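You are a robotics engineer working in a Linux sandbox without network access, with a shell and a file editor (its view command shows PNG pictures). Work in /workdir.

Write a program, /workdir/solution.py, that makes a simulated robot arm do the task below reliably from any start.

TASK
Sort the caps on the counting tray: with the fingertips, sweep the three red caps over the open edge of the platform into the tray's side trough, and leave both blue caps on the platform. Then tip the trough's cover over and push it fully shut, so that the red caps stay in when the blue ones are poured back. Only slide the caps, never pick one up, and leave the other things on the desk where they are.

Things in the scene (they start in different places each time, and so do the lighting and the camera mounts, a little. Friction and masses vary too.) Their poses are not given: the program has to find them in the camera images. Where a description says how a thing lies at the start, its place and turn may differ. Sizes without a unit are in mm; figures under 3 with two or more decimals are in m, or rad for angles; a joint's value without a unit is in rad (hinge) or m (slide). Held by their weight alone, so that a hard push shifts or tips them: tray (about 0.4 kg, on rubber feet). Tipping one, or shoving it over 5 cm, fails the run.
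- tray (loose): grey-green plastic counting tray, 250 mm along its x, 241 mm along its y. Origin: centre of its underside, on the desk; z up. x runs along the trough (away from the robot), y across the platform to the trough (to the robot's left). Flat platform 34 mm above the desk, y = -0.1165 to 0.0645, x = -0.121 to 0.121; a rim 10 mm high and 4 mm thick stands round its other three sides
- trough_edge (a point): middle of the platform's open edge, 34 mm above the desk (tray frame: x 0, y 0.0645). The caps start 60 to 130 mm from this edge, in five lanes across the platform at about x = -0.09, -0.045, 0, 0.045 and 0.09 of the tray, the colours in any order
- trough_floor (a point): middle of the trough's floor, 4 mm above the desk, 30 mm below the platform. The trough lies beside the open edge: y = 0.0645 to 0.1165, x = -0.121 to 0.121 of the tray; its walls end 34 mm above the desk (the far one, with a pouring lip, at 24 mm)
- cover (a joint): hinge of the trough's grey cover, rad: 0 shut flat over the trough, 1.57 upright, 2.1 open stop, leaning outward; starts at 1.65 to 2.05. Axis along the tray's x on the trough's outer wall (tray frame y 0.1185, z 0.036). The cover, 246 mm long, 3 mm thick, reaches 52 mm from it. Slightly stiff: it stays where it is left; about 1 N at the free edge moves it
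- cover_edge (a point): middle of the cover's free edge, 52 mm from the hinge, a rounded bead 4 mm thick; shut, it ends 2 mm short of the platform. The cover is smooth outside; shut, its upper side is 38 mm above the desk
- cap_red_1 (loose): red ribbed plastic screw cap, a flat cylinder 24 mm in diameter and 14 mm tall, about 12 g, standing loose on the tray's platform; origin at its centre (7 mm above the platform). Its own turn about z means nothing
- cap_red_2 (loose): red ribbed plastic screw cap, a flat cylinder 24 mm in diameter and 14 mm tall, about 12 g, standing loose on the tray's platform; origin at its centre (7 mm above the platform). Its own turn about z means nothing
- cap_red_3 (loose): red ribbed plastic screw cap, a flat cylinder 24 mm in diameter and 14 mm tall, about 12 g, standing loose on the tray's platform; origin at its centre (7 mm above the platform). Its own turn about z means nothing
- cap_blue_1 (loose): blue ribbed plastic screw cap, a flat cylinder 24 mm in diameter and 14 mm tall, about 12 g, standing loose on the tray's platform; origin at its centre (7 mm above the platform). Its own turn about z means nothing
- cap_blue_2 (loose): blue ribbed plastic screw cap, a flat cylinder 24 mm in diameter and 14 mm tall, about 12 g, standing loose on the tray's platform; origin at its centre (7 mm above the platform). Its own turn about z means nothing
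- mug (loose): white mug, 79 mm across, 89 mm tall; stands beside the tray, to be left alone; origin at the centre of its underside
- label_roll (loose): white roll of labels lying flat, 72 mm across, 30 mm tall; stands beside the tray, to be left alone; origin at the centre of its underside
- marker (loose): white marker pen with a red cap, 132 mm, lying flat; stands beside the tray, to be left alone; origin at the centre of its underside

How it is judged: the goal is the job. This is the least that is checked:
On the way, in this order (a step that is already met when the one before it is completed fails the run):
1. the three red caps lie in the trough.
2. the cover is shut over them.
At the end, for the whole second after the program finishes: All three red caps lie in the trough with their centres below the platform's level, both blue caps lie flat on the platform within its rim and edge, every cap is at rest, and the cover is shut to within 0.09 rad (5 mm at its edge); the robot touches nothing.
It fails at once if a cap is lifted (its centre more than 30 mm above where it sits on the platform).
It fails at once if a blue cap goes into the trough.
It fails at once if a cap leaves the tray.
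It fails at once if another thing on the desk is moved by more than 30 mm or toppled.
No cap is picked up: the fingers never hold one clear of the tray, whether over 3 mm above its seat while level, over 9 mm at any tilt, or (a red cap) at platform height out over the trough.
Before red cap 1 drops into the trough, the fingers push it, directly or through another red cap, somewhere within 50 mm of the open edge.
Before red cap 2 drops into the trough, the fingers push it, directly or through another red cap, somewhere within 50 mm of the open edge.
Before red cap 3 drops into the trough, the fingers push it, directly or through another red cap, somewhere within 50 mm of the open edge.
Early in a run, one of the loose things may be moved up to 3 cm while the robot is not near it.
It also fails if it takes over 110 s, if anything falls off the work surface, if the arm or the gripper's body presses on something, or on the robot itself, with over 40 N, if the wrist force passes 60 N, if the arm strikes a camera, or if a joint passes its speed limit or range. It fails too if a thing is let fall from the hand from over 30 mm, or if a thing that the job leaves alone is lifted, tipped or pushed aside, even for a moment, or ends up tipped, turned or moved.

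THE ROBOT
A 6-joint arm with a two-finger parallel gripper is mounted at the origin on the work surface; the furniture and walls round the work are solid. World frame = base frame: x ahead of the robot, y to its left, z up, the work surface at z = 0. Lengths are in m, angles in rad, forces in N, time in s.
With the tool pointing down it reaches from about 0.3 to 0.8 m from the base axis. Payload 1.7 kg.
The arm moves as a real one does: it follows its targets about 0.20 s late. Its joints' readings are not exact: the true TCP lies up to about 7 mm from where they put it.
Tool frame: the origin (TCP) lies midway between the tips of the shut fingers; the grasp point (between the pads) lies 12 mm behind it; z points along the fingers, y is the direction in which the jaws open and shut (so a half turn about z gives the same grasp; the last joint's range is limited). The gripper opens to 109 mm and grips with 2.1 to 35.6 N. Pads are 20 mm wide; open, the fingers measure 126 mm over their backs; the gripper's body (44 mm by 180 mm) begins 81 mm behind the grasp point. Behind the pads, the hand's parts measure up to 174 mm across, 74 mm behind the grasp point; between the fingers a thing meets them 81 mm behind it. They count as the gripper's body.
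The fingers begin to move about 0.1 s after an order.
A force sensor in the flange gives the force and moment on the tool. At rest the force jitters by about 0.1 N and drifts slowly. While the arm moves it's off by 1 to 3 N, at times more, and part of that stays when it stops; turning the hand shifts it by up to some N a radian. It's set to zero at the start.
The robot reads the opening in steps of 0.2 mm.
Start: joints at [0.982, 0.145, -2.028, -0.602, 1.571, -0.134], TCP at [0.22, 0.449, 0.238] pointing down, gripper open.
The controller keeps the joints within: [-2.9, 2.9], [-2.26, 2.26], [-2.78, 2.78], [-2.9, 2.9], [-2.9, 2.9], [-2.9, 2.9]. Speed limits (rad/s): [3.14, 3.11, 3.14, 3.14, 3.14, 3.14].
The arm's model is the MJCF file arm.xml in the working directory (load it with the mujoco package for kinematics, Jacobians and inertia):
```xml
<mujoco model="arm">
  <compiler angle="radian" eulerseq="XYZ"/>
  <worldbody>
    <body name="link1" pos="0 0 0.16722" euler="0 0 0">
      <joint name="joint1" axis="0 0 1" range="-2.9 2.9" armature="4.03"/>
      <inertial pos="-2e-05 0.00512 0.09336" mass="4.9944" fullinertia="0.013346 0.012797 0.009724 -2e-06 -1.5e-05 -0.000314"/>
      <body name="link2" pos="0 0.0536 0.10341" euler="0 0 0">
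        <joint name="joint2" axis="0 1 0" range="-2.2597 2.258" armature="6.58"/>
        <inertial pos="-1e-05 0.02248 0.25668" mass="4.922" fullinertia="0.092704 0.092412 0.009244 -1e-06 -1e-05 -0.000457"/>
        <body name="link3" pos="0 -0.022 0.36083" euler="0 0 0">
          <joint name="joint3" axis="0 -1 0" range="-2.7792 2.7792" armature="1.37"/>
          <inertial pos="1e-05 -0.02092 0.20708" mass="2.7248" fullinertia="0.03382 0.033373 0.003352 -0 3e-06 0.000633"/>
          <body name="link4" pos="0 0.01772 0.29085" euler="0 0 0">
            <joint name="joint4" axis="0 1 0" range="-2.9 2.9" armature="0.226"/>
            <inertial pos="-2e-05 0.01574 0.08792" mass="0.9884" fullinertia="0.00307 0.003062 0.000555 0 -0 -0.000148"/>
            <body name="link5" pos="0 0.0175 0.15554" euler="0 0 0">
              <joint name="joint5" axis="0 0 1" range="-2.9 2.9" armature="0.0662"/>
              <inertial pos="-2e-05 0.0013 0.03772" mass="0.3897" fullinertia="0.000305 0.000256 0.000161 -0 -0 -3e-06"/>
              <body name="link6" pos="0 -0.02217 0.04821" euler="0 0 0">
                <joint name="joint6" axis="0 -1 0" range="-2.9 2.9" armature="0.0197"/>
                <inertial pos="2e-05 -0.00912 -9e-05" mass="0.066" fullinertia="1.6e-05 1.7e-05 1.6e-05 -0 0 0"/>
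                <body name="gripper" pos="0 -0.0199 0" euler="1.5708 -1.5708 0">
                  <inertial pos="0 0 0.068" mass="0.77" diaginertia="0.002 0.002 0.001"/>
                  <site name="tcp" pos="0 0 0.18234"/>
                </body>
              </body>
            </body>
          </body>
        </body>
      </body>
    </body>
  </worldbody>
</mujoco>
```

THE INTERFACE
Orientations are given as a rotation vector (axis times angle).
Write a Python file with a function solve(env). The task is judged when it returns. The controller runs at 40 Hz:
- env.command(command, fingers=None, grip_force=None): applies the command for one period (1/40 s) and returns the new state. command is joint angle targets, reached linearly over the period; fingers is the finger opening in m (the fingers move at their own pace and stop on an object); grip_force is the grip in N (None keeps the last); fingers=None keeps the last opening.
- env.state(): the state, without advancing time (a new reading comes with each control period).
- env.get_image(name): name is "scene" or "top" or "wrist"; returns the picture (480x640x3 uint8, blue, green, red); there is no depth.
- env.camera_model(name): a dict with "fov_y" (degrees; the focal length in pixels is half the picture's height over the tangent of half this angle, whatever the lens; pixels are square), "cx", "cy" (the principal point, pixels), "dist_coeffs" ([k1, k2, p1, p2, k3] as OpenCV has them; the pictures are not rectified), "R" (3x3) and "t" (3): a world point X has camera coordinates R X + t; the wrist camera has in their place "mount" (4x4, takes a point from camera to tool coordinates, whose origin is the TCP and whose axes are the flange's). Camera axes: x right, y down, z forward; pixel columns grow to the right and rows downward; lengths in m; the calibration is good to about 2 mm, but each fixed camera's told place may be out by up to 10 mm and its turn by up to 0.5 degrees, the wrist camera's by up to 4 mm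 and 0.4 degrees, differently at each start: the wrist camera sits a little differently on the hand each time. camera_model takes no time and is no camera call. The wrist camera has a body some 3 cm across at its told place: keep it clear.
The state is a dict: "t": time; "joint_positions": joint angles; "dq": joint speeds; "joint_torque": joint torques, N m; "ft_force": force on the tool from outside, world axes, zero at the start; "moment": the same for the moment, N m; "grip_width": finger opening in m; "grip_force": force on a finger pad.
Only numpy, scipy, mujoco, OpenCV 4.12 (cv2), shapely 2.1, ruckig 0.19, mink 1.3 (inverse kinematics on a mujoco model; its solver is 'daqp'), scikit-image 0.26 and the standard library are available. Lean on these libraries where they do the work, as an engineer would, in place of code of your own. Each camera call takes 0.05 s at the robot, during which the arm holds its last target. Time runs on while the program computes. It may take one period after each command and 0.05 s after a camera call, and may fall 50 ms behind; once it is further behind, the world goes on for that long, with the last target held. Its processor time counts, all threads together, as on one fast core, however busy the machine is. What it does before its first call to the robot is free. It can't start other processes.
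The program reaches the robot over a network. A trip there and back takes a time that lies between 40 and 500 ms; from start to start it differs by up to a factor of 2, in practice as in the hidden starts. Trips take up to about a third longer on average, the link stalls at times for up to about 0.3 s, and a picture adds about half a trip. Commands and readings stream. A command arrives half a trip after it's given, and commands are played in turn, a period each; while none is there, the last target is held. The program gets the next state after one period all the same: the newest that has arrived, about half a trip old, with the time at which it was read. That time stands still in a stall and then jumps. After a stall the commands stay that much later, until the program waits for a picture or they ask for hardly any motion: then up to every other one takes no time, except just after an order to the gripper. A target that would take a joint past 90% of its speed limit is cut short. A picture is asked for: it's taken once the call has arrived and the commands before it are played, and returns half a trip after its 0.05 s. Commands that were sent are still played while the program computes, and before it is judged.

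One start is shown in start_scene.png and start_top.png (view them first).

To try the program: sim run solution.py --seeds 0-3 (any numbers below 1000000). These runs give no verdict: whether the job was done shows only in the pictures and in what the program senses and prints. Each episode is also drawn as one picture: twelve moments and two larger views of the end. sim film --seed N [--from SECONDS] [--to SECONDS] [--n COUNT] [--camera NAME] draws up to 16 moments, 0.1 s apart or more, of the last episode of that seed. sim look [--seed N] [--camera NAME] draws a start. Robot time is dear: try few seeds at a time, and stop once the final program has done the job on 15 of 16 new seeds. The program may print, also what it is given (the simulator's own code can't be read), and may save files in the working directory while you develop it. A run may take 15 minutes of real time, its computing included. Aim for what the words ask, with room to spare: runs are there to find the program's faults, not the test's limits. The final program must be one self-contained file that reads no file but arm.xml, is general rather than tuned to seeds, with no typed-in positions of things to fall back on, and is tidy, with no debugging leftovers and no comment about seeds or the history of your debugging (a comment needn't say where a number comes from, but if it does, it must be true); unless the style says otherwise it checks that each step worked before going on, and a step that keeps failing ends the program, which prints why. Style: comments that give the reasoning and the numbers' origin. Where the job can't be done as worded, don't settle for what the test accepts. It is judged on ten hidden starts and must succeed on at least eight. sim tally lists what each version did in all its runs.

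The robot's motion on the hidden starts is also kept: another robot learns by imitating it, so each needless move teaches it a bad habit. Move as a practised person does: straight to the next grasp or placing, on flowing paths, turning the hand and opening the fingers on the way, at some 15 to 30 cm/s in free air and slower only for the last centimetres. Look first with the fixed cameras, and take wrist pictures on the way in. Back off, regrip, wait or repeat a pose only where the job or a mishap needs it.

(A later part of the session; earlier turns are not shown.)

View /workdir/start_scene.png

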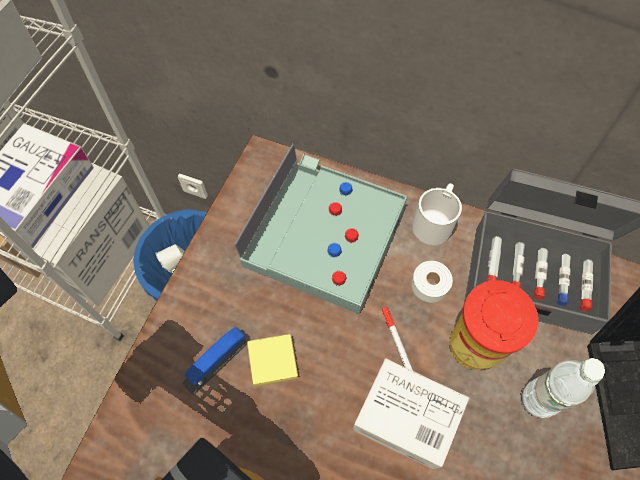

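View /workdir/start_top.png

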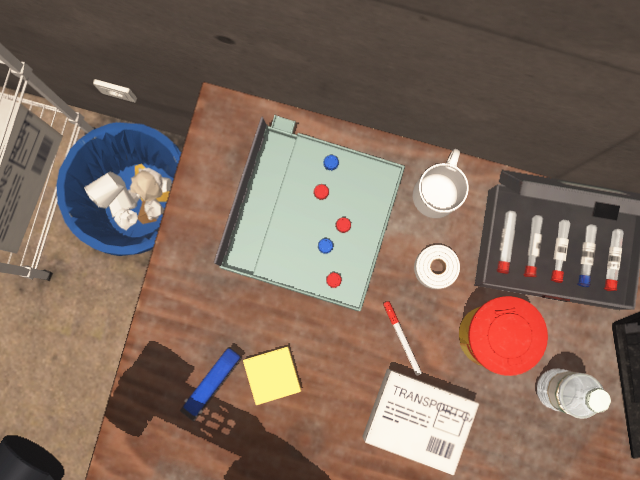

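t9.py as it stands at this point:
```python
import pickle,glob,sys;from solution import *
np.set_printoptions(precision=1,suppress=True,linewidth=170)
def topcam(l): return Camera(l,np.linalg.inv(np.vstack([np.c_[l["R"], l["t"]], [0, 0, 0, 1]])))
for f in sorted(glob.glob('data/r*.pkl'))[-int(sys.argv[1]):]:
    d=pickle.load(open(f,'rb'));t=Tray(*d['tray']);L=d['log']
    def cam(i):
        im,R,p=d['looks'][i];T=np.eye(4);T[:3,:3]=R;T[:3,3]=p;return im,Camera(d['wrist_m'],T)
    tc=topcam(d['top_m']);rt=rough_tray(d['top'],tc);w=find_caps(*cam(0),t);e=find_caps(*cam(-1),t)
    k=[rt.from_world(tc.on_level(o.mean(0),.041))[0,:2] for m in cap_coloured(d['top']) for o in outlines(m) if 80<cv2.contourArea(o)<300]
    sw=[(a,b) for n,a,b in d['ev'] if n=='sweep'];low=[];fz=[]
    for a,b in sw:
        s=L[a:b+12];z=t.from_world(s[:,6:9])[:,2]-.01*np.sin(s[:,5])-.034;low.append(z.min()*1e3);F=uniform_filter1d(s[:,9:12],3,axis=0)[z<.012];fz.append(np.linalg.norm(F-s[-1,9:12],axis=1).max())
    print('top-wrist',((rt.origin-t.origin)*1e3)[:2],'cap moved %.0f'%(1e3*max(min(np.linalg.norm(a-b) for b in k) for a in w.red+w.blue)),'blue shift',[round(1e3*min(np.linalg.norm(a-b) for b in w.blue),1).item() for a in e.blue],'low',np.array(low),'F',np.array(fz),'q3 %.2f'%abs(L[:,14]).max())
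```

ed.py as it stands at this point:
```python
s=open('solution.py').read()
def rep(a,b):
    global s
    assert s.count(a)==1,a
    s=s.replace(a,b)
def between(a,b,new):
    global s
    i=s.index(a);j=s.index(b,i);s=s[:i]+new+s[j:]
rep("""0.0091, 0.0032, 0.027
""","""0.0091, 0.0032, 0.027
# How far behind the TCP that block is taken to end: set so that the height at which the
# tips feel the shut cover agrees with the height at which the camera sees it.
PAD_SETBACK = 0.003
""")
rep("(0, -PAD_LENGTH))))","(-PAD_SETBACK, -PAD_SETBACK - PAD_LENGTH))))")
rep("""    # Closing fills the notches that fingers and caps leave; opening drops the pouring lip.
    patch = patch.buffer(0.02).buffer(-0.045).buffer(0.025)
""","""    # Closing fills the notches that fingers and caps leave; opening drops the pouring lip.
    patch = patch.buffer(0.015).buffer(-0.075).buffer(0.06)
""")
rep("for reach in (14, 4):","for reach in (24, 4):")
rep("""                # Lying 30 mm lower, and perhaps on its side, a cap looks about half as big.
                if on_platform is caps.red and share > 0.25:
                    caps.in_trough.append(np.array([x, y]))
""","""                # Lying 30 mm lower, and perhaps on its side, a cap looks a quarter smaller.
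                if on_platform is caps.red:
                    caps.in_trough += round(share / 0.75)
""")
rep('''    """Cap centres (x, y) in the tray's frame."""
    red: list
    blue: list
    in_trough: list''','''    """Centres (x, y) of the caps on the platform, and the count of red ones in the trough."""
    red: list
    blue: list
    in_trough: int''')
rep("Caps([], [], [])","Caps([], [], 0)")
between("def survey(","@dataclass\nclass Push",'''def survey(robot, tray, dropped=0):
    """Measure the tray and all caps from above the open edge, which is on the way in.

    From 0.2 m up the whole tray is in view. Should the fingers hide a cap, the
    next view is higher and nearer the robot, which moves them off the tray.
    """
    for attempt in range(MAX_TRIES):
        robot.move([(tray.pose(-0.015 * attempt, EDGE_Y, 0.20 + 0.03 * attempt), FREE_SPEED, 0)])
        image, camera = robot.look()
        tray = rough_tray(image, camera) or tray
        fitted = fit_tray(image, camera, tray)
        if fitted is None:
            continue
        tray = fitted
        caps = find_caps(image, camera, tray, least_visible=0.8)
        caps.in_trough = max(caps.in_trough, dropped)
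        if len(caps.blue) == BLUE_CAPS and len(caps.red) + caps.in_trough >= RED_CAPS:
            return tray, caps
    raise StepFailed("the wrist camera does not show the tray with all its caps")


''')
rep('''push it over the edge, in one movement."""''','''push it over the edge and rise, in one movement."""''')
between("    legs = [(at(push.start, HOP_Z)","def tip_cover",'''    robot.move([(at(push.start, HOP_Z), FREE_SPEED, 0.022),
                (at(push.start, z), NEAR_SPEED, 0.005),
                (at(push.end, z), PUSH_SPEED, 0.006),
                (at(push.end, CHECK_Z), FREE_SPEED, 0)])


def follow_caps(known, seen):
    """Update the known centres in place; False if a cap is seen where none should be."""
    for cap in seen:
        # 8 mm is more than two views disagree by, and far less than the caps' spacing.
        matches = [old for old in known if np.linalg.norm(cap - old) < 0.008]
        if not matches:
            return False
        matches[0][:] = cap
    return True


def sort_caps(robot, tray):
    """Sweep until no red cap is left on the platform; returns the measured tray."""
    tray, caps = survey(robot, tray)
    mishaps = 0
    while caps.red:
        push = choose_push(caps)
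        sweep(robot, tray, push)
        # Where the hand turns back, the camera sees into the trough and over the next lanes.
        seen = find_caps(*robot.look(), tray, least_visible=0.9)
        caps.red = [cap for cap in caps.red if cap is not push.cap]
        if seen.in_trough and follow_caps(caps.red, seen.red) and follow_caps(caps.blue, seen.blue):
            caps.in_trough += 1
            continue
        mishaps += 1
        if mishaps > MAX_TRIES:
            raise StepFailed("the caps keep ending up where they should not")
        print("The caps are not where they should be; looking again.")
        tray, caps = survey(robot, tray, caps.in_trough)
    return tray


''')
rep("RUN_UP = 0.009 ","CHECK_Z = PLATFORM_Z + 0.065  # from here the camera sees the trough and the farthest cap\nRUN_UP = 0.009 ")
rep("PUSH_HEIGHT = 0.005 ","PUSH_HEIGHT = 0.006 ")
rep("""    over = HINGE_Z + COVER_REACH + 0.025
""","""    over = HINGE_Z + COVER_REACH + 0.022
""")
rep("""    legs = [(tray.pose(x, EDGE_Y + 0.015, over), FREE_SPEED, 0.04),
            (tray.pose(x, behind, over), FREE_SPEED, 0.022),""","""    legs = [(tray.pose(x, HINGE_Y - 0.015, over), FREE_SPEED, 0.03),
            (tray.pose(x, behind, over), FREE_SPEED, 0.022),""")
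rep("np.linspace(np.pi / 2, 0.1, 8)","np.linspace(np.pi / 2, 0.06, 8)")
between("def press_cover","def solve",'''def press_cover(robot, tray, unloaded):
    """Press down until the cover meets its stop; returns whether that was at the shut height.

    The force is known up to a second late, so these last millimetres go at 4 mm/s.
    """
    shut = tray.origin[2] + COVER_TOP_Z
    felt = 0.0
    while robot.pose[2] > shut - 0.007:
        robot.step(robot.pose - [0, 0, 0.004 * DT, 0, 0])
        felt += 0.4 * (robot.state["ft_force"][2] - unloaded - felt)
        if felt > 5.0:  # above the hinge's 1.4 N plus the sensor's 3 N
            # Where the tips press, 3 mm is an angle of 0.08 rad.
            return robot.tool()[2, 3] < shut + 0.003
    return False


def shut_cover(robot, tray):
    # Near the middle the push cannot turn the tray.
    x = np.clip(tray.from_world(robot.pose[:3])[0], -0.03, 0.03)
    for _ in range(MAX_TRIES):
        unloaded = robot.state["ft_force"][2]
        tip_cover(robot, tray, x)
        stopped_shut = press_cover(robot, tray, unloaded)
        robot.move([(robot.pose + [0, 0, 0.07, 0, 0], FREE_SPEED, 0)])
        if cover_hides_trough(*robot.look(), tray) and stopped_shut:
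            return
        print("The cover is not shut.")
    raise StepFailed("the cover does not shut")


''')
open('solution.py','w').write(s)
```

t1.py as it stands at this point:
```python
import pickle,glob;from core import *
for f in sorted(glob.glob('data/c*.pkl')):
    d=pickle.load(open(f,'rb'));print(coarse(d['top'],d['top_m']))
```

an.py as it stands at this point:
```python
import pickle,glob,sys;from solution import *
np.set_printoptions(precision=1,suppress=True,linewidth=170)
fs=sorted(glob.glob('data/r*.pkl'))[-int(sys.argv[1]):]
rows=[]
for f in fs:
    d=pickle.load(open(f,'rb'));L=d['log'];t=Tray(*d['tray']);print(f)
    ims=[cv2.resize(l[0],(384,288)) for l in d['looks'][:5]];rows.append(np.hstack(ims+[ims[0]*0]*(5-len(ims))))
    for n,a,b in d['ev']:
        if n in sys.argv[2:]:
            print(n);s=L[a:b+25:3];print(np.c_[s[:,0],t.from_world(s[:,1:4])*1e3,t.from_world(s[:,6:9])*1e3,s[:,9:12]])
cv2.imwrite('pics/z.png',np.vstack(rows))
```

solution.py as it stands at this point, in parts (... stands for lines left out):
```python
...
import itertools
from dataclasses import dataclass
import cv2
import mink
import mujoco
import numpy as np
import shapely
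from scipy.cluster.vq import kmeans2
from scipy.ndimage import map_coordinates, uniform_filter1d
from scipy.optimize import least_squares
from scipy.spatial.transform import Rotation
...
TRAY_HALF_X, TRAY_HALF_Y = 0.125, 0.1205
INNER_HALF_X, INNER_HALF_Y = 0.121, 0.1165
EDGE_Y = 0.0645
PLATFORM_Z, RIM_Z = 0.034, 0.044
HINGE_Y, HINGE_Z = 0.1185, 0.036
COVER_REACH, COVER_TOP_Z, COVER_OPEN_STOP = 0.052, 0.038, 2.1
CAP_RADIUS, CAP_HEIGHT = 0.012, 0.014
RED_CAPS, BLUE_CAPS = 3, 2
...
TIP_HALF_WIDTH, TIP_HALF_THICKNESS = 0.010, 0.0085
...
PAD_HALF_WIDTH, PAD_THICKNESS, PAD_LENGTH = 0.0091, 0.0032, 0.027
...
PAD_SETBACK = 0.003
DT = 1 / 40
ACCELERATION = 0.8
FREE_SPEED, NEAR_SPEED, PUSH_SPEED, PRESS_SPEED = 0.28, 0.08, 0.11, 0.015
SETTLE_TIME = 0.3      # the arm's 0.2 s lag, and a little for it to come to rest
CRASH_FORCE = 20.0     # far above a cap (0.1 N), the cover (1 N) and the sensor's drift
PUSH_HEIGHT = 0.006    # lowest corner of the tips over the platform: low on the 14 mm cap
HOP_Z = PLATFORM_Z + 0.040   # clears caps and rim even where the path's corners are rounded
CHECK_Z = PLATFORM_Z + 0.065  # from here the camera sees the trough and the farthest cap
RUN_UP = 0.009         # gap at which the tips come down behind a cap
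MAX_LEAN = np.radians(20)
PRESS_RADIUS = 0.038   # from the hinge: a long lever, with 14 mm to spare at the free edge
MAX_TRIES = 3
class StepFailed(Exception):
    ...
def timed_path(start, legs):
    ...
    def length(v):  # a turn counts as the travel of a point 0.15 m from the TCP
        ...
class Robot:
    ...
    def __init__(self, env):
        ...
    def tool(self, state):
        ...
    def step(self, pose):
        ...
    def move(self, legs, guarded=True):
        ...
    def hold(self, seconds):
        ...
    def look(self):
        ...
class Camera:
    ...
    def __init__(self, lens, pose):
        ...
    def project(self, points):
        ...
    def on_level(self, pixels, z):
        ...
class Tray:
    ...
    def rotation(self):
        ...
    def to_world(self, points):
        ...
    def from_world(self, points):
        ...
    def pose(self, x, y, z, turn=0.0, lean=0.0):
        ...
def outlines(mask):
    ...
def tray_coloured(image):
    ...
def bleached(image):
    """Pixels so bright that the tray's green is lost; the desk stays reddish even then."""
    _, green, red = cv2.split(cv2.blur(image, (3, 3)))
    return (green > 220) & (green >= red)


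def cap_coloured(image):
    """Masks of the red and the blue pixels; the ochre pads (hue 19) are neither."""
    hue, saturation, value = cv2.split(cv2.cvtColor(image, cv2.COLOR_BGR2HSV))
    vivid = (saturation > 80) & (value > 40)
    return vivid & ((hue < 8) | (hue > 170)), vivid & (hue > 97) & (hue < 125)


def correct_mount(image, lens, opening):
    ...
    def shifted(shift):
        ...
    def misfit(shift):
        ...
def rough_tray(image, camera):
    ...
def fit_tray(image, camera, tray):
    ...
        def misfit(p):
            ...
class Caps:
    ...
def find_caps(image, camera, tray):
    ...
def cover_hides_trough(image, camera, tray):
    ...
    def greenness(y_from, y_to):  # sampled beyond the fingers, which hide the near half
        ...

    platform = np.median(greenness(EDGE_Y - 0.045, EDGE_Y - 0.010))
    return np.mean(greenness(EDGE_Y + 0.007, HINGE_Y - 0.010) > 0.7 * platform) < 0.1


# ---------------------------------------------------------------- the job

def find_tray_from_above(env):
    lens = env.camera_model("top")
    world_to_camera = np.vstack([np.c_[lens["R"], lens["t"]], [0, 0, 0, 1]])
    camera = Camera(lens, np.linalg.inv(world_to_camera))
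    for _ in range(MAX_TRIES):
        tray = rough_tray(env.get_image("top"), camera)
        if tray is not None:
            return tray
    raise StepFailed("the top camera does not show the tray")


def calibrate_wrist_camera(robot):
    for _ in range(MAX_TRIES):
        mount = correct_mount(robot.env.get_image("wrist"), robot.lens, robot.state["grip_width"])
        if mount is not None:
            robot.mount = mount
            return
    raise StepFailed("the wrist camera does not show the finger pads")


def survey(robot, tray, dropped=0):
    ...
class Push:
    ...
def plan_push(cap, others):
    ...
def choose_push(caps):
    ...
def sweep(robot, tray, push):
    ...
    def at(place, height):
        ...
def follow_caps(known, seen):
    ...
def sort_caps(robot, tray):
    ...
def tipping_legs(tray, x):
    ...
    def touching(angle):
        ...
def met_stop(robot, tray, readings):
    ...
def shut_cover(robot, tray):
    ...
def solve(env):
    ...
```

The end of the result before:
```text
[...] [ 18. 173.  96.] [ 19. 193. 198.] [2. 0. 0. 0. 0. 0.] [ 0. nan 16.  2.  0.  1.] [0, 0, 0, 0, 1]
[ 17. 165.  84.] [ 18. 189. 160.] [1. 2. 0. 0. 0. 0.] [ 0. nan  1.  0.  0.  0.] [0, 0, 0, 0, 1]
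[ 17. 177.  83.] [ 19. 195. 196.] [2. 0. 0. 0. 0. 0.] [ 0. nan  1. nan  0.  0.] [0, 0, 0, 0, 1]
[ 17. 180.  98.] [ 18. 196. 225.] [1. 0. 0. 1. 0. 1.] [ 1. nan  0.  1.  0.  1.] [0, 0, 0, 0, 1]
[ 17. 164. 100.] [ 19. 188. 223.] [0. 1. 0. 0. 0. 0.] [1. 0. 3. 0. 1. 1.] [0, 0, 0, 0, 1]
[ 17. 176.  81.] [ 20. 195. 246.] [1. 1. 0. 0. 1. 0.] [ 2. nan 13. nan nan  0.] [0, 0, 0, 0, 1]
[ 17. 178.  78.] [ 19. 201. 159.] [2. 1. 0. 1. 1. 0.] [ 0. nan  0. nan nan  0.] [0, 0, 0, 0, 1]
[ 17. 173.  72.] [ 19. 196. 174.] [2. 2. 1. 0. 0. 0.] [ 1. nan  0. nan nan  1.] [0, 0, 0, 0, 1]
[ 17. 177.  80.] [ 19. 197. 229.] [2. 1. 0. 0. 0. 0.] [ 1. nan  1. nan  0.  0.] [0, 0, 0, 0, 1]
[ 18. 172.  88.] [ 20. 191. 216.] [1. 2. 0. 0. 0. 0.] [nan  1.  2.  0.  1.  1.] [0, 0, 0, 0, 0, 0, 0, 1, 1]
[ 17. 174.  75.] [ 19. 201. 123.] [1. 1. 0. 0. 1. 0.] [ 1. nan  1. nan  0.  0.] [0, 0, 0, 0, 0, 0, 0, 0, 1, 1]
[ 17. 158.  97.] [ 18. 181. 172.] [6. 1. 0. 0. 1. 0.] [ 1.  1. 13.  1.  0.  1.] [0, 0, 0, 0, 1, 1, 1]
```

```bash
cd /workdir; cat > ed6.py <<'E'
exec(open('ed.py').read().split('rep("""0.0091')[0])
rep("(green > 220) & (green >= red)","(green > 205) & (green > 0.9 * red)")
between("def find_tray_from_above","def calibrate_wrist",'''def find_tray_from_above(env):
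    for name in ("top", "scene"):  # the second only if glare spoils the first
        lens = env.camera_model(name)
        world_to_camera = np.vstack([np.c_[lens["R"], lens["t"]], [0, 0, 0, 1]])
        tray = rough_tray(env.get_image(name), Camera(lens, np.linalg.inv(world_to_camera)))
        if tray is not None:
            return tray
    raise StepFailed("neither fixed camera shows the tray")


''')
open('solution.py','w').write(s)
E
python3 ed6.py; python3 t11.py | cut -c52-; cat > t12.py <<'E'
import pickle,glob;from solution import *
np.set_printoptions(precision=0,suppress=True,linewidth=170)
def topcam(l): return Camera(l,np.linalg.inv(np.vstack([np.c_[l["R"], l["t"]], [0, 0, 0, 1]])))
for f in sorted(glob.glob('data/c*.pkl')):
    d=pickle.load(open(f,'rb'));a,b=[rough_tray(d[c],topcam(d[c+'_m'])) for c in('top','scene')];print('scene',b and ((a.origin-b.origin)*1e3,round(a.yaw-b.yaw,2)))
for f in sorted(glob.glob('data/r*.pkl')):
    d=pickle.load(open(f,'rb'));t=Tray(*d['tray']);r0=rough_tray(d['top'],topcam(d['top_m']));im,R,p=d['looks'][0];T=np.eye(4);T[:3,:3]=R;T[:3,3]=p;c=Camera(d['wrist_m'],T);o=[]
    for g in [(1,1,1),(1.06,1,.94),(.94,1,1.06),(1,1.05,1),(1,.97,1),(.6,.6,.6),(1.2,1.2,1.2)]:
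        I=np.uint8(np.clip(im*np.array(g),0,255));x=fit_tray(I,c,rough_tray(I,c) or r0);k=x and find_caps(I,c,x)
        o.append(x and '%.1f/%d%d%d'%(np.linalg.norm(x.origin-t.origin)*1e3,len(k.red),len(k.blue),k.in_trough))
    print((r0.origin-t.origin)*1e3,*o)
E
python3 t12.py
```

```text
.] [1. 2. 6. 1. 0. 0.] []
.] [1. 3. 1. 1. 1. 1.] []
.] [ 2.  3.  1.  2. nan  0.] []
.] [ 0.  2. 16.  1.  0.  1.] []
.] [0. 3. 1. 0. 0. 0.] []
.] [0. 2. 1. 1. 0. 0.] []
.] [ 0.  2.  4.  1. nan  0.] []
.] [ 1.  2. 14.  1.  0.  1.] []
.] [ 1. nan  0.  2. nan  0.] []
.] [0. 1. 1. 1. 0. 1.] []
.] [ 1.  3. 13.  3. nan  1.] []
.] [1. 1. 2. 2. 1. 1.] []
.] [0. 1. 1. 1. 0. 1.] [0, 0, 0, 0, 1]
.] [ 1. nan  0.  2. nan  0.] [0, 0, 0, 0, 0, 0, 1]
.] [ 2.  3.  1.  2. nan  0.] [0, 0, 0, 0, 1]
.] [1. 3. 1. 1. 1. 1.] [0, 0, 0, 0]
.] [1. 2. 6. 1. 0. 0.] [0, 0, 0, 0, 0]
.] [ 0.  2. 16.  1.  0.  1.] [0, 0, 0, 0, 1]
.] [0. 3. 1. 0. 0. 0.] [0, 0, 0, 0, 1]
.] [0. 2. 1. 1. 0. 0.] [0, 0, 0, 0, 1]
.] [ 1. nan  0.  1.  0.  1.] [0, 0, 0, 0, 1]
.] [1. 0. 3. 0. 1. 1.] [0, 0, 0, 0, 1]
.] [ 1.  2. 13.  3. nan  1.] [0, 0, 0, 0, 1]
.] [ 0.  2.  0.  2. nan  0.] [0, 0, 0, 0, 1]
.] [ 1.  1.  0.  4. nan  1.] [0, 0, 0, 0, 1]
.] [1. 5. 1. 0. 0. 0.] [0, 0, 0, 0, 1]
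.] [3. 1. 2. 0. 1. 1.] [0, 0, 0, 0, 0, 0, 0, 1, 1]
.] [ 1. nan  1.  0.  0.  0.] [0, 0, 0, 0, 0, 0, 0, 0, 1, 1]
.] [ 1.  1. 13.  1.  0.  1.] [0, 0, 0, 0, 1, 1, 1]
scene (array([-3., 12.,  0.]), np.float64(-0.0))
scene (array([22., -6.,  0.]), np.float64(-0.0))
scene (array([ 8., -9.,  0.]), np.float64(-0.0))
scene (array([17.,  3.,  0.]), np.float64(-0.0))
scene (array([4., 1., 0.]), np.float64(-0.01))
scene (array([ 4., -1.,  0.]), np.float64(-0.01))
scene (array([  0., -10.,   0.]), np.float64(-0.01))
scene (array([19., -3.,  0.]), np.float64(0.01))
[-9. -5.  6.] 0.4/320 0.4/320 0.6/320 0.4/320 0.4/320 0.4/320 0.4/320
[ 4. -2.  7.] 0.6/320 0.7/320 0.9/320 0.7/320 0.7/320 0.6/320 0.6/320
[  5. -14.   3.] 0.0/320 0.1/320 0.2/320 0.0/320 0.1/320 0.0/320 0.0/320
[12. -1.  3.] 0.0/320 0.0/320 0.1/320 0.0/320 0.1/320 0.1/320 0.1/320
[-3.  7.  4.] 0.8/320 0.8/320 1.2/320 0.6/320 0.8/320 0.8/320 0.8/320
[ 9. -6.  4.] 0.3/320 0.4/320 0.3/320 0.4/320 0.3/320 0.3/320 0.3/320
[-5. -3.  3.] 0.0/320 0.1/320 0.3/320 0.1/320 0.1/320 0.1/320 0.0/320
[ 2. -5.  3.] 0.0/320 0.1/320 0.8/320 0.0/320 0.3/320 0.1/320 0.1/320
[  5. -11.   3.] 0.0/320 0.1/320 0.8/320 0.1/320 0.3/320 0.1/320 0.0/320
[  1. -14.   3.] 0.0/320 0.1/320 0.1/320 0.2/320 0.1/320 0.1/320 0.0/320
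[12.  7.  3.] 0.0/320 0.1/320 0.2/320 0.2/320 0.0/320 0.0/320 0.1/320
[ 1. -8.  4.] 0.0/320 0.0/320 0.2/320 0.1/320 0.1/320 0.1/310 0.0/320
[-5.  8.  4.] 0.0/320 0.1/320 0.1/320 0.0/320 0.1/320 0.1/310 0.1/320
[-6. -8.  5.] 0.0/320 0.1/320 0.1/320 0.1/320 0.0/320 0.1/320 0.0/320
[ -6. -10.   5.] 1.4/320 1.4/320 1.4/320 1.4/320 1.4/320 1.4/320 1.4/320
[15.  1.  4.] 1.2/320 1.2/320 1.0/320 1.2/320 1.2/320 1.2/320 1.2/320
[ -1. -12.   4.] 0.0/320 0.1/320 0.2/320 0.2/320 0.0/320 0.1/320 0.1/320
```

```bash
cd /workdir; sed -i 's/(value > 40)/(value > 22)/' solution.py; python3 t12.py | grep -v scene | grep -c '/3[01]'; sim run solution.py --seeds 200-215 | tee final.txt | grep -v 'printed\|drawn'; grep drawn final.txt | head -2
```

```text
0
seed 200: ran (21.69 s)
  peaks (forces smoothed over 0.04 s; joint_speed as a share of its limit): {'wrist_N': 11.35, 'joint_speed': 0.44}
    Done: the red caps are in the trough and the cover is shut.
seed 201: ran (21.77 s)
  peaks (forces smoothed over 0.04 s; joint_speed as a share of its limit): {'wrist_N': 14.59, 'joint_speed': 0.44}
    Done: the red caps are in the trough and the cover is shut.
seed 202: ran (21.78 s)
  peaks (forces smoothed over 0.04 s; joint_speed as a share of its limit): {'wrist_N': 9.16, 'joint_speed': 0.45}
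    Done: the red caps are in the trough and the cover is shut.
seed 203: ran (22.02 s)
  peaks (forces smoothed over 0.04 s; joint_speed as a share of its limit): {'wrist_N': 18.97, 'joint_speed': 0.35}
    Done: the red caps are in the trough and the cover is shut.
seed 204: ran (22.18 s)
  peaks (forces smoothed over 0.04 s; joint_speed as a share of its limit): {'wrist_N': 11.07, 'joint_speed': 0.45}
    Done: the red caps are in the trough and the cover is shut.
seed 205: ran (20.5 s)
  peaks (forces smoothed over 0.04 s; joint_speed as a share of its limit): {'wrist_N': 6.43, 'joint_speed': 0.46}
    Done: the red caps are in the trough and the cover is shut.
seed 206: ran (21.05 s)
  peaks (forces smoothed over 0.04 s; joint_speed as a share of its limit): {'wrist_N': 13.19, 'joint_speed': 0.46}
    Done: the red caps are in the trough and the cover is shut.
seed 207: ran (22.01 s)
  peaks (forces smoothed over 0.04 s; joint_speed as a share of its limit): {'wrist_N': 17.57, 'joint_speed': 0.46}
    Done: the red caps are in the trough and the cover is shut.
seed 208: ran (22.75 s)
  peaks (forces smoothed over 0.04 s; joint_speed as a share of its limit): {'wrist_N': 18.35, 'joint_speed': 0.4}
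    Done: the red caps are in the trough and the cover is shut.
seed 209: ran (19.84 s)
  peaks (forces smoothed over 0.04 s; joint_speed as a share of its limit): {'wrist_N': 10.51, 'joint_speed': 0.43}
    Done: the red caps are in the trough and the cover is shut.
seed 210: ran (20.07 s)
  peaks (forces smoothed over 0.04 s; joint_speed as a share of its limit): {'wrist_N': 34.27, 'joint_speed': 0.39}
    Done: the red caps are in the trough and the cover is shut.
seed 211: ran (21.42 s)
  peaks (forces smoothed over 0.04 s; joint_speed as a share of its limit): {'wrist_N': 11.34, 'joint_speed': 0.48}
    Done: the red caps are in the trough and the cover is shut.
seed 212: ran (21.22 s, 0.05 s of it while the program computed)
  peaks (forces smoothed over 0.04 s; joint_speed as a share of its limit): {'wrist_N': 6.86, 'joint_speed': 0.42}
    Done: the red caps are in the trough and the cover is shut.
seed 213: ran (20.95 s)
  peaks (forces smoothed over 0.04 s; joint_speed as a share of its limit): {'wrist_N': 15.58, 'joint_speed': 0.47}
    Done: the red caps are in the trough and the cover is shut.
seed 214: ran (20.57 s)
  peaks (forces smoothed over 0.04 s; joint_speed as a share of its limit): {'wrist_N': 14.49, 'joint_speed': 0.44}
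    Done: the red caps are in the trough and the cover is shut.
seed 215: ran (21.02 s)
  peaks (forces smoothed over 0.04 s; joint_speed as a share of its limit): {'wrist_N': 19.44, 'joint_speed': 0.37}
    Done: the red caps are in the trough and the cover is shut.
16 run
seed 200 drawn, picture: /workdir/pics/film_53_200.png
seed 201 drawn, picture: /workdir/pics/film_53_201.png
```

```bash
cd /workdir; python3 - <<'E'
import cv2,numpy as np
for h in (0,1):
    t=[]
    for s in range(200+8*h,208+8*h):
        im=cv2.imread(f'pics/film_53_{s}.png');t.append(np.hstack([cv2.resize(im[:225,:300],(427,320))[:,80:380],cv2.resize(im[675:],(853,320))[:,120:]]))
    cv2.imwrite(f'pics/end{h}.png',np.vstack([np.hstack(t[i:i+2]) for i in range(0,8,2)]))
E
cat solution.py wrap.py > dev.py; sim run dev.py --seeds 210; python3 t9.py 1; python3 an.py 1 shut_cover | sed -n '28,60p'; sim tally solution.py
```

View /workdir/pics/end0.png

View /workdir/pics/end1.png

```text
seed 210: ran (20.07 s)
  peaks (forces smoothed over 0.04 s; joint_speed as a share of its limit): {'wrist_N': 34.27, 'joint_speed': 0.39}
  printed:
    3.7 tray [493.2 -68.8  -4.5] 0.27
    3.7 caps [[-42, -29], [-1, -10], [43, -8]] [[-87, -53], [86, -46]] 0
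       push [-42. -29.] turn 0 clear 9.0
    7.4 caps [[-2, -11], [42, -9]] [[-89, -54], [85, -46]] 1
       push [ -2. -11.] turn 0 clear 9.0
    10.7 caps [[42, -9]] [[85, -47]] 2
       push [42. -9.] turn 0 clear 9.0
    14.0 caps [] [[84, -47]] 2
    18.1 cover_hides_trough True
    18.1 met_stop True
       contact z 39.2 force 29.1
    Done: the red caps are in the trough and the cover is shut.
    data/r1799214999652213167.pkl
seed 210 drawn, picture: /workdir/pics/film_54_210.png
1 run
top-wrist [  2.2 -22.6] cap moved 3 blue shift [3.1] low [4.4 5.  5.4] F [2.2 2.7 1.8] q3 2.45
 [ 16.4  30.   96.8  58.7  29.5 132.6  73.2  -1.5  -1.3  -0.5]
 [ 16.4  30.   93.6  53.6  30.1 127.   73.9  -0.9  -1.9  -0.1]
 [ 16.5  30.   91.3  48.2  30.4 121.7  74.1  -0.8  -1.7  -0.7]
 [ 16.6  30.   89.9  43.3  30.4 115.3  72.6   0.2  -1.2   2.3]
 [ 16.7  30.   89.4  40.5  29.7 109.5  69.   -0.7  -1.5   2.2]
 [ 16.7  30.   89.2  39.1  29.7 104.9  65.9  -0.1  -2.3   2. ]
 [ 16.8  30.   89.1  38.   29.7 100.4  61.8  -0.4  -3.3   2.3]
 [ 16.9  30.   89.   37.1  29.7  96.7  57.2  -1.2  -1.8   1.9]
 [ 16.9  30.   89.   36.8  29.6  93.8  52.    0.1  -2.4   2. ]
 [ 17.   30.   89.   36.8  29.5  91.8  46.8   0.8  -1.7   1.8]
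 [ 17.1  30.   89.   36.8  29.3  90.9  43.4   0.2  -1.7   1.3]
 [ 17.2  30.   89.   37.1  29.2  90.   39.8  -0.2  -1.4   0.6]
 [ 17.2  30.   89.   39.6  29.8  89.7  39.3 -11.9   1.8  19. ]
 [ 17.3  30.   89.   46.3  30.4  89.5  39.3 -16.1   0.8  24.4]
 [ 17.4  30.   89.   57.6  30.8  89.4  39.2 -18.1   0.5  28. ]
 [ 17.5  30.   89.   72.8  30.9  89.3  39.2 -18.8   1.4  29.2]
 [ 17.6  30.   89.   87.8  31.   89.3  39.2 -18.8   0.8  29.1]
 [ 17.6  30.   89.   98.9  31.   89.3  39.2 -18.6   0.9  29.7]
 [ 17.7  30.   89.  105.4  30.9  89.3  39.7   0.3  -0.3   3. ]
 [ 17.8  30.   89.  107.8  29.3  89.4  41.9  -0.9  -1.5  -0.4]
 [ 17.9  30.   89.  108.   28.7  89.5  49.8  -0.9  -2.   -1.8]
 [ 17.9  30.   89.  108.   29.3  89.2  62.6  -0.8  -1.8  -0.4]
 [ 18.   30.   89.  108.   30.3  88.8  75.7   0.4  -3.5  -0.1]
 [ 18.1  30.   89.  108.   31.3  88.5  89.1   1.2  -2.8   0.6]]
version 1, cap.py: 8 runs, on seeds 0-7; peak wrist force 0 N, highest fall 0 mm, largest shift of a thing to be left alone 0 mm
version 2, e1.py: 4 runs, on seeds 10-13; peak wrist force 1 N, highest fall 0 mm, largest shift of a thing to be left alone 0 mm
version 3, dev.py: 2 runs, on seeds 10-11; peak wrist force 20 N, highest fall 14 mm, largest shift of a thing to be left alone 0 mm
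version 4, dev.py: 6 runs, on seeds 0-5; peak wrist force 36 N, highest fall 14 mm, largest shift of a thing to be left alone 0 mm
version 5, dev.py: 6 runs, on seeds 20-25; peak wrist force 22 N, highest fall 14 mm, largest shift of a thing to be left alone 0 mm
version 6, dev2.py: 2 runs, on seeds 30-31; peak wrist force 29 N, highest fall 14 mm, largest shift of a thing to be left alone 0 mm
version 7, solution.py: 8 runs, on seeds 100-107; peak wrist force 28 N, highest fall 15 mm, largest shift of a thing to be left alone 0 mm
version 8, dev.py: 1 runs, on seeds 106; peak wrist force 28 N, highest fall 14 mm, largest shift of a thing to be left alone 0 mm
version 9, solution.py as it stands: 16 runs, on seeds 200-215; peak wrist force 34 N, highest fall 14 mm, largest shift of a thing to be left alone 0 mm
version 10, dev.py: 1 runs, on seeds 210; peak wrist force 34 N, highest fall 14 mm, largest shift of a thing to be left alone 0 mm
```

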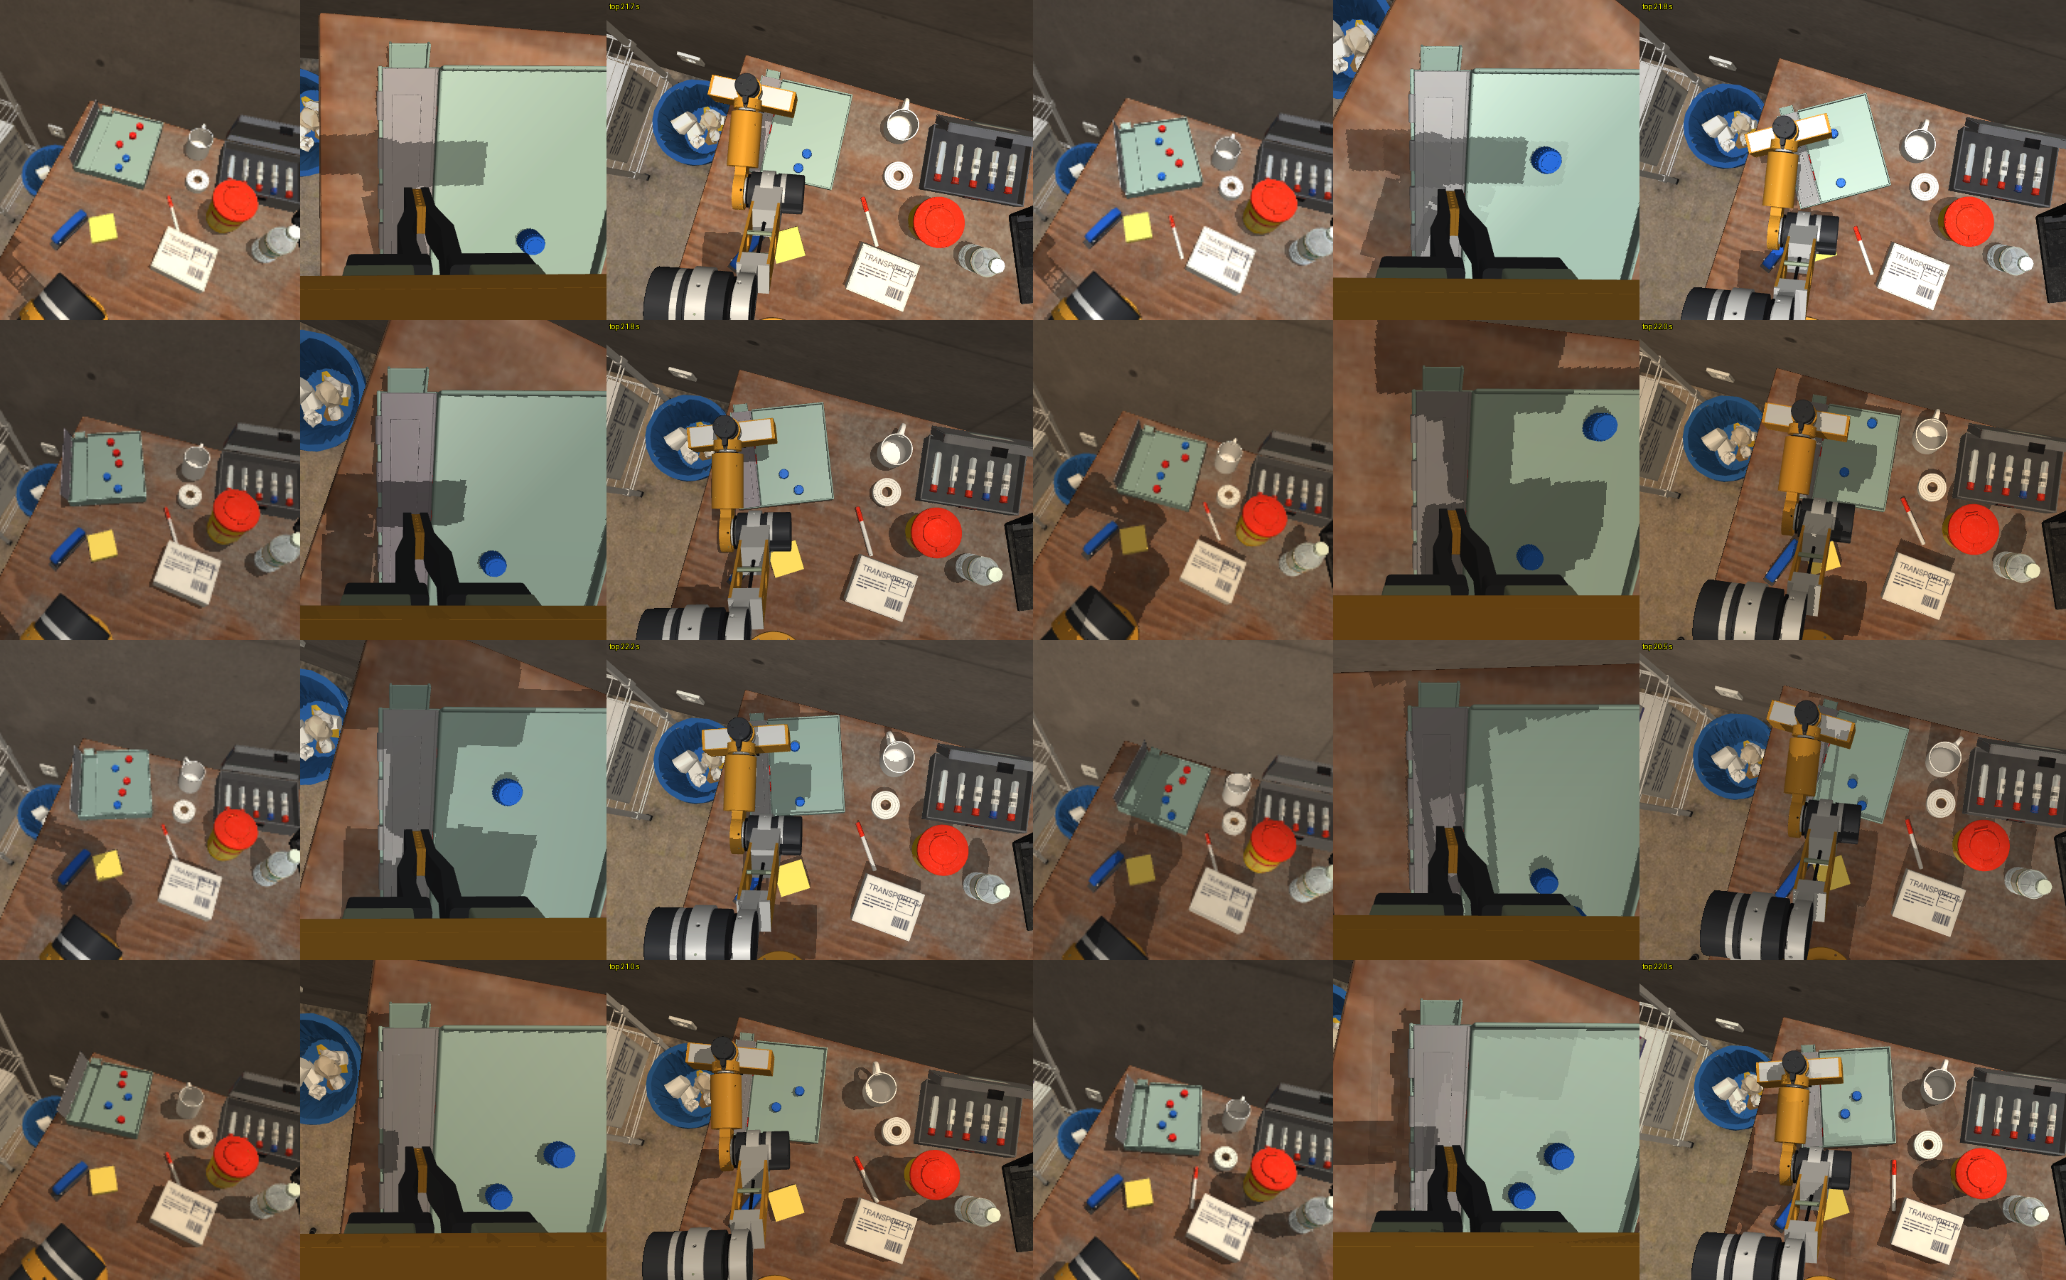

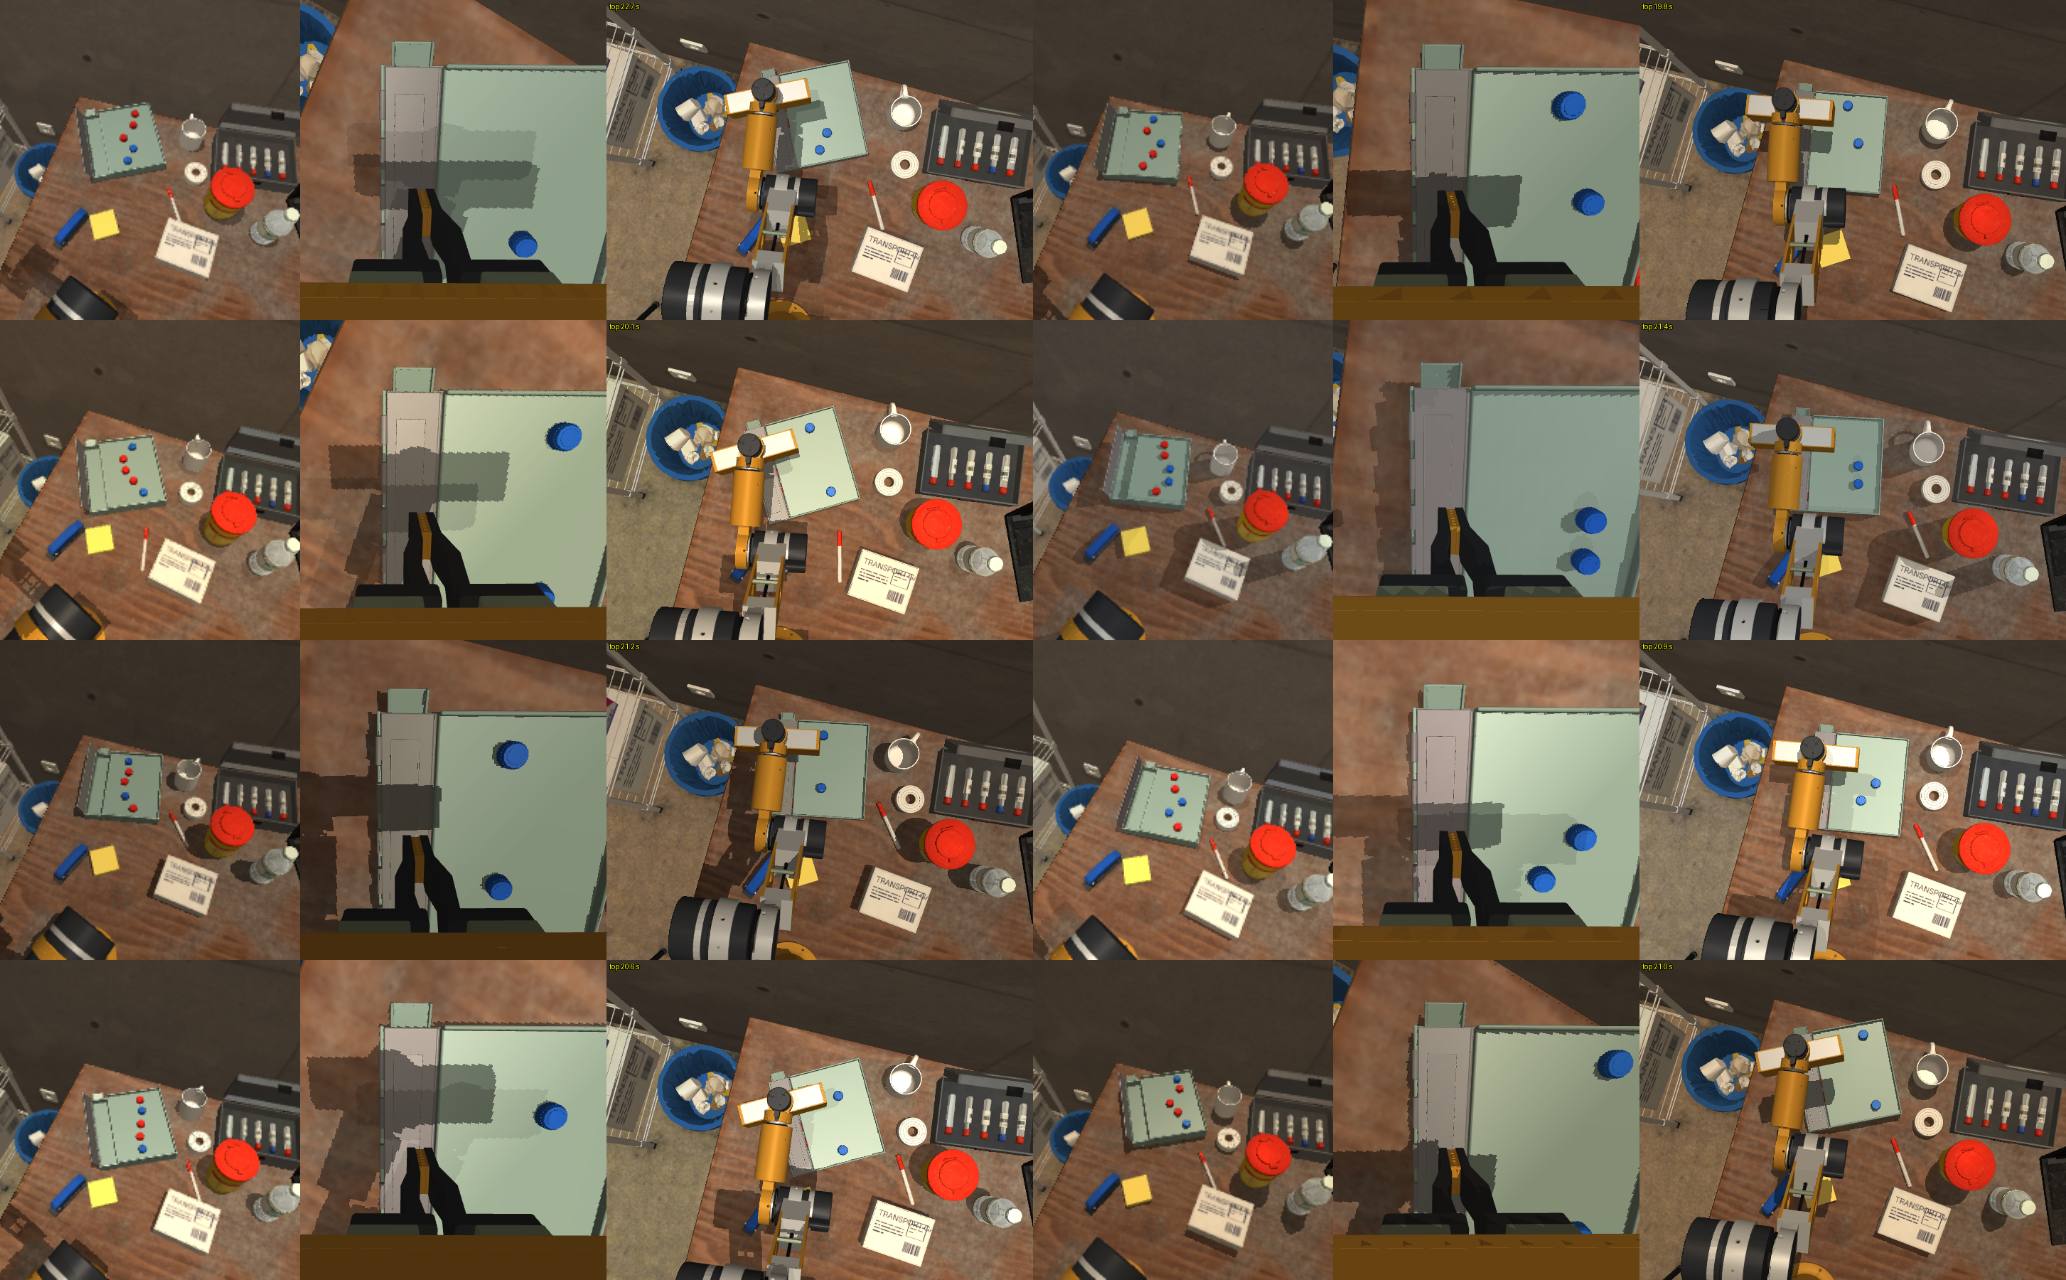

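```bash
cd /workdir; python3 - <<'E'
import re
s=open('solution.py').read()
print([n for n in set(re.findall(r'\b[A-Z][A-Z_]{2,}\b',s))|set(re.findall(r'def (\w+)',s)) if len(re.findall(r'\b'+n+r'\b',s))<2], len(s.splitlines()), re.findall(r'.*(?:seed|open\(|pickle).*',s))
E
mkdir -p dev; mv cap.py core.py dev.py dev2.py e1.py ed*.py inj.py mont*.py t[0-9]*.py tri.py an.py wrap.py final.txt data dev/; ls
```

```text
['solve', 'MORPH_OPEN', 'RETR_EXTERNAL', 'ZYX', 'CHAIN_APPROX_NONE'] 584 ['                centres = kmeans2(pixels, max(1, round(share)), minit="++", seed=0)[0]']
arm.xml
dev
pics
solution.py
start_scene.png
start_top.png
```

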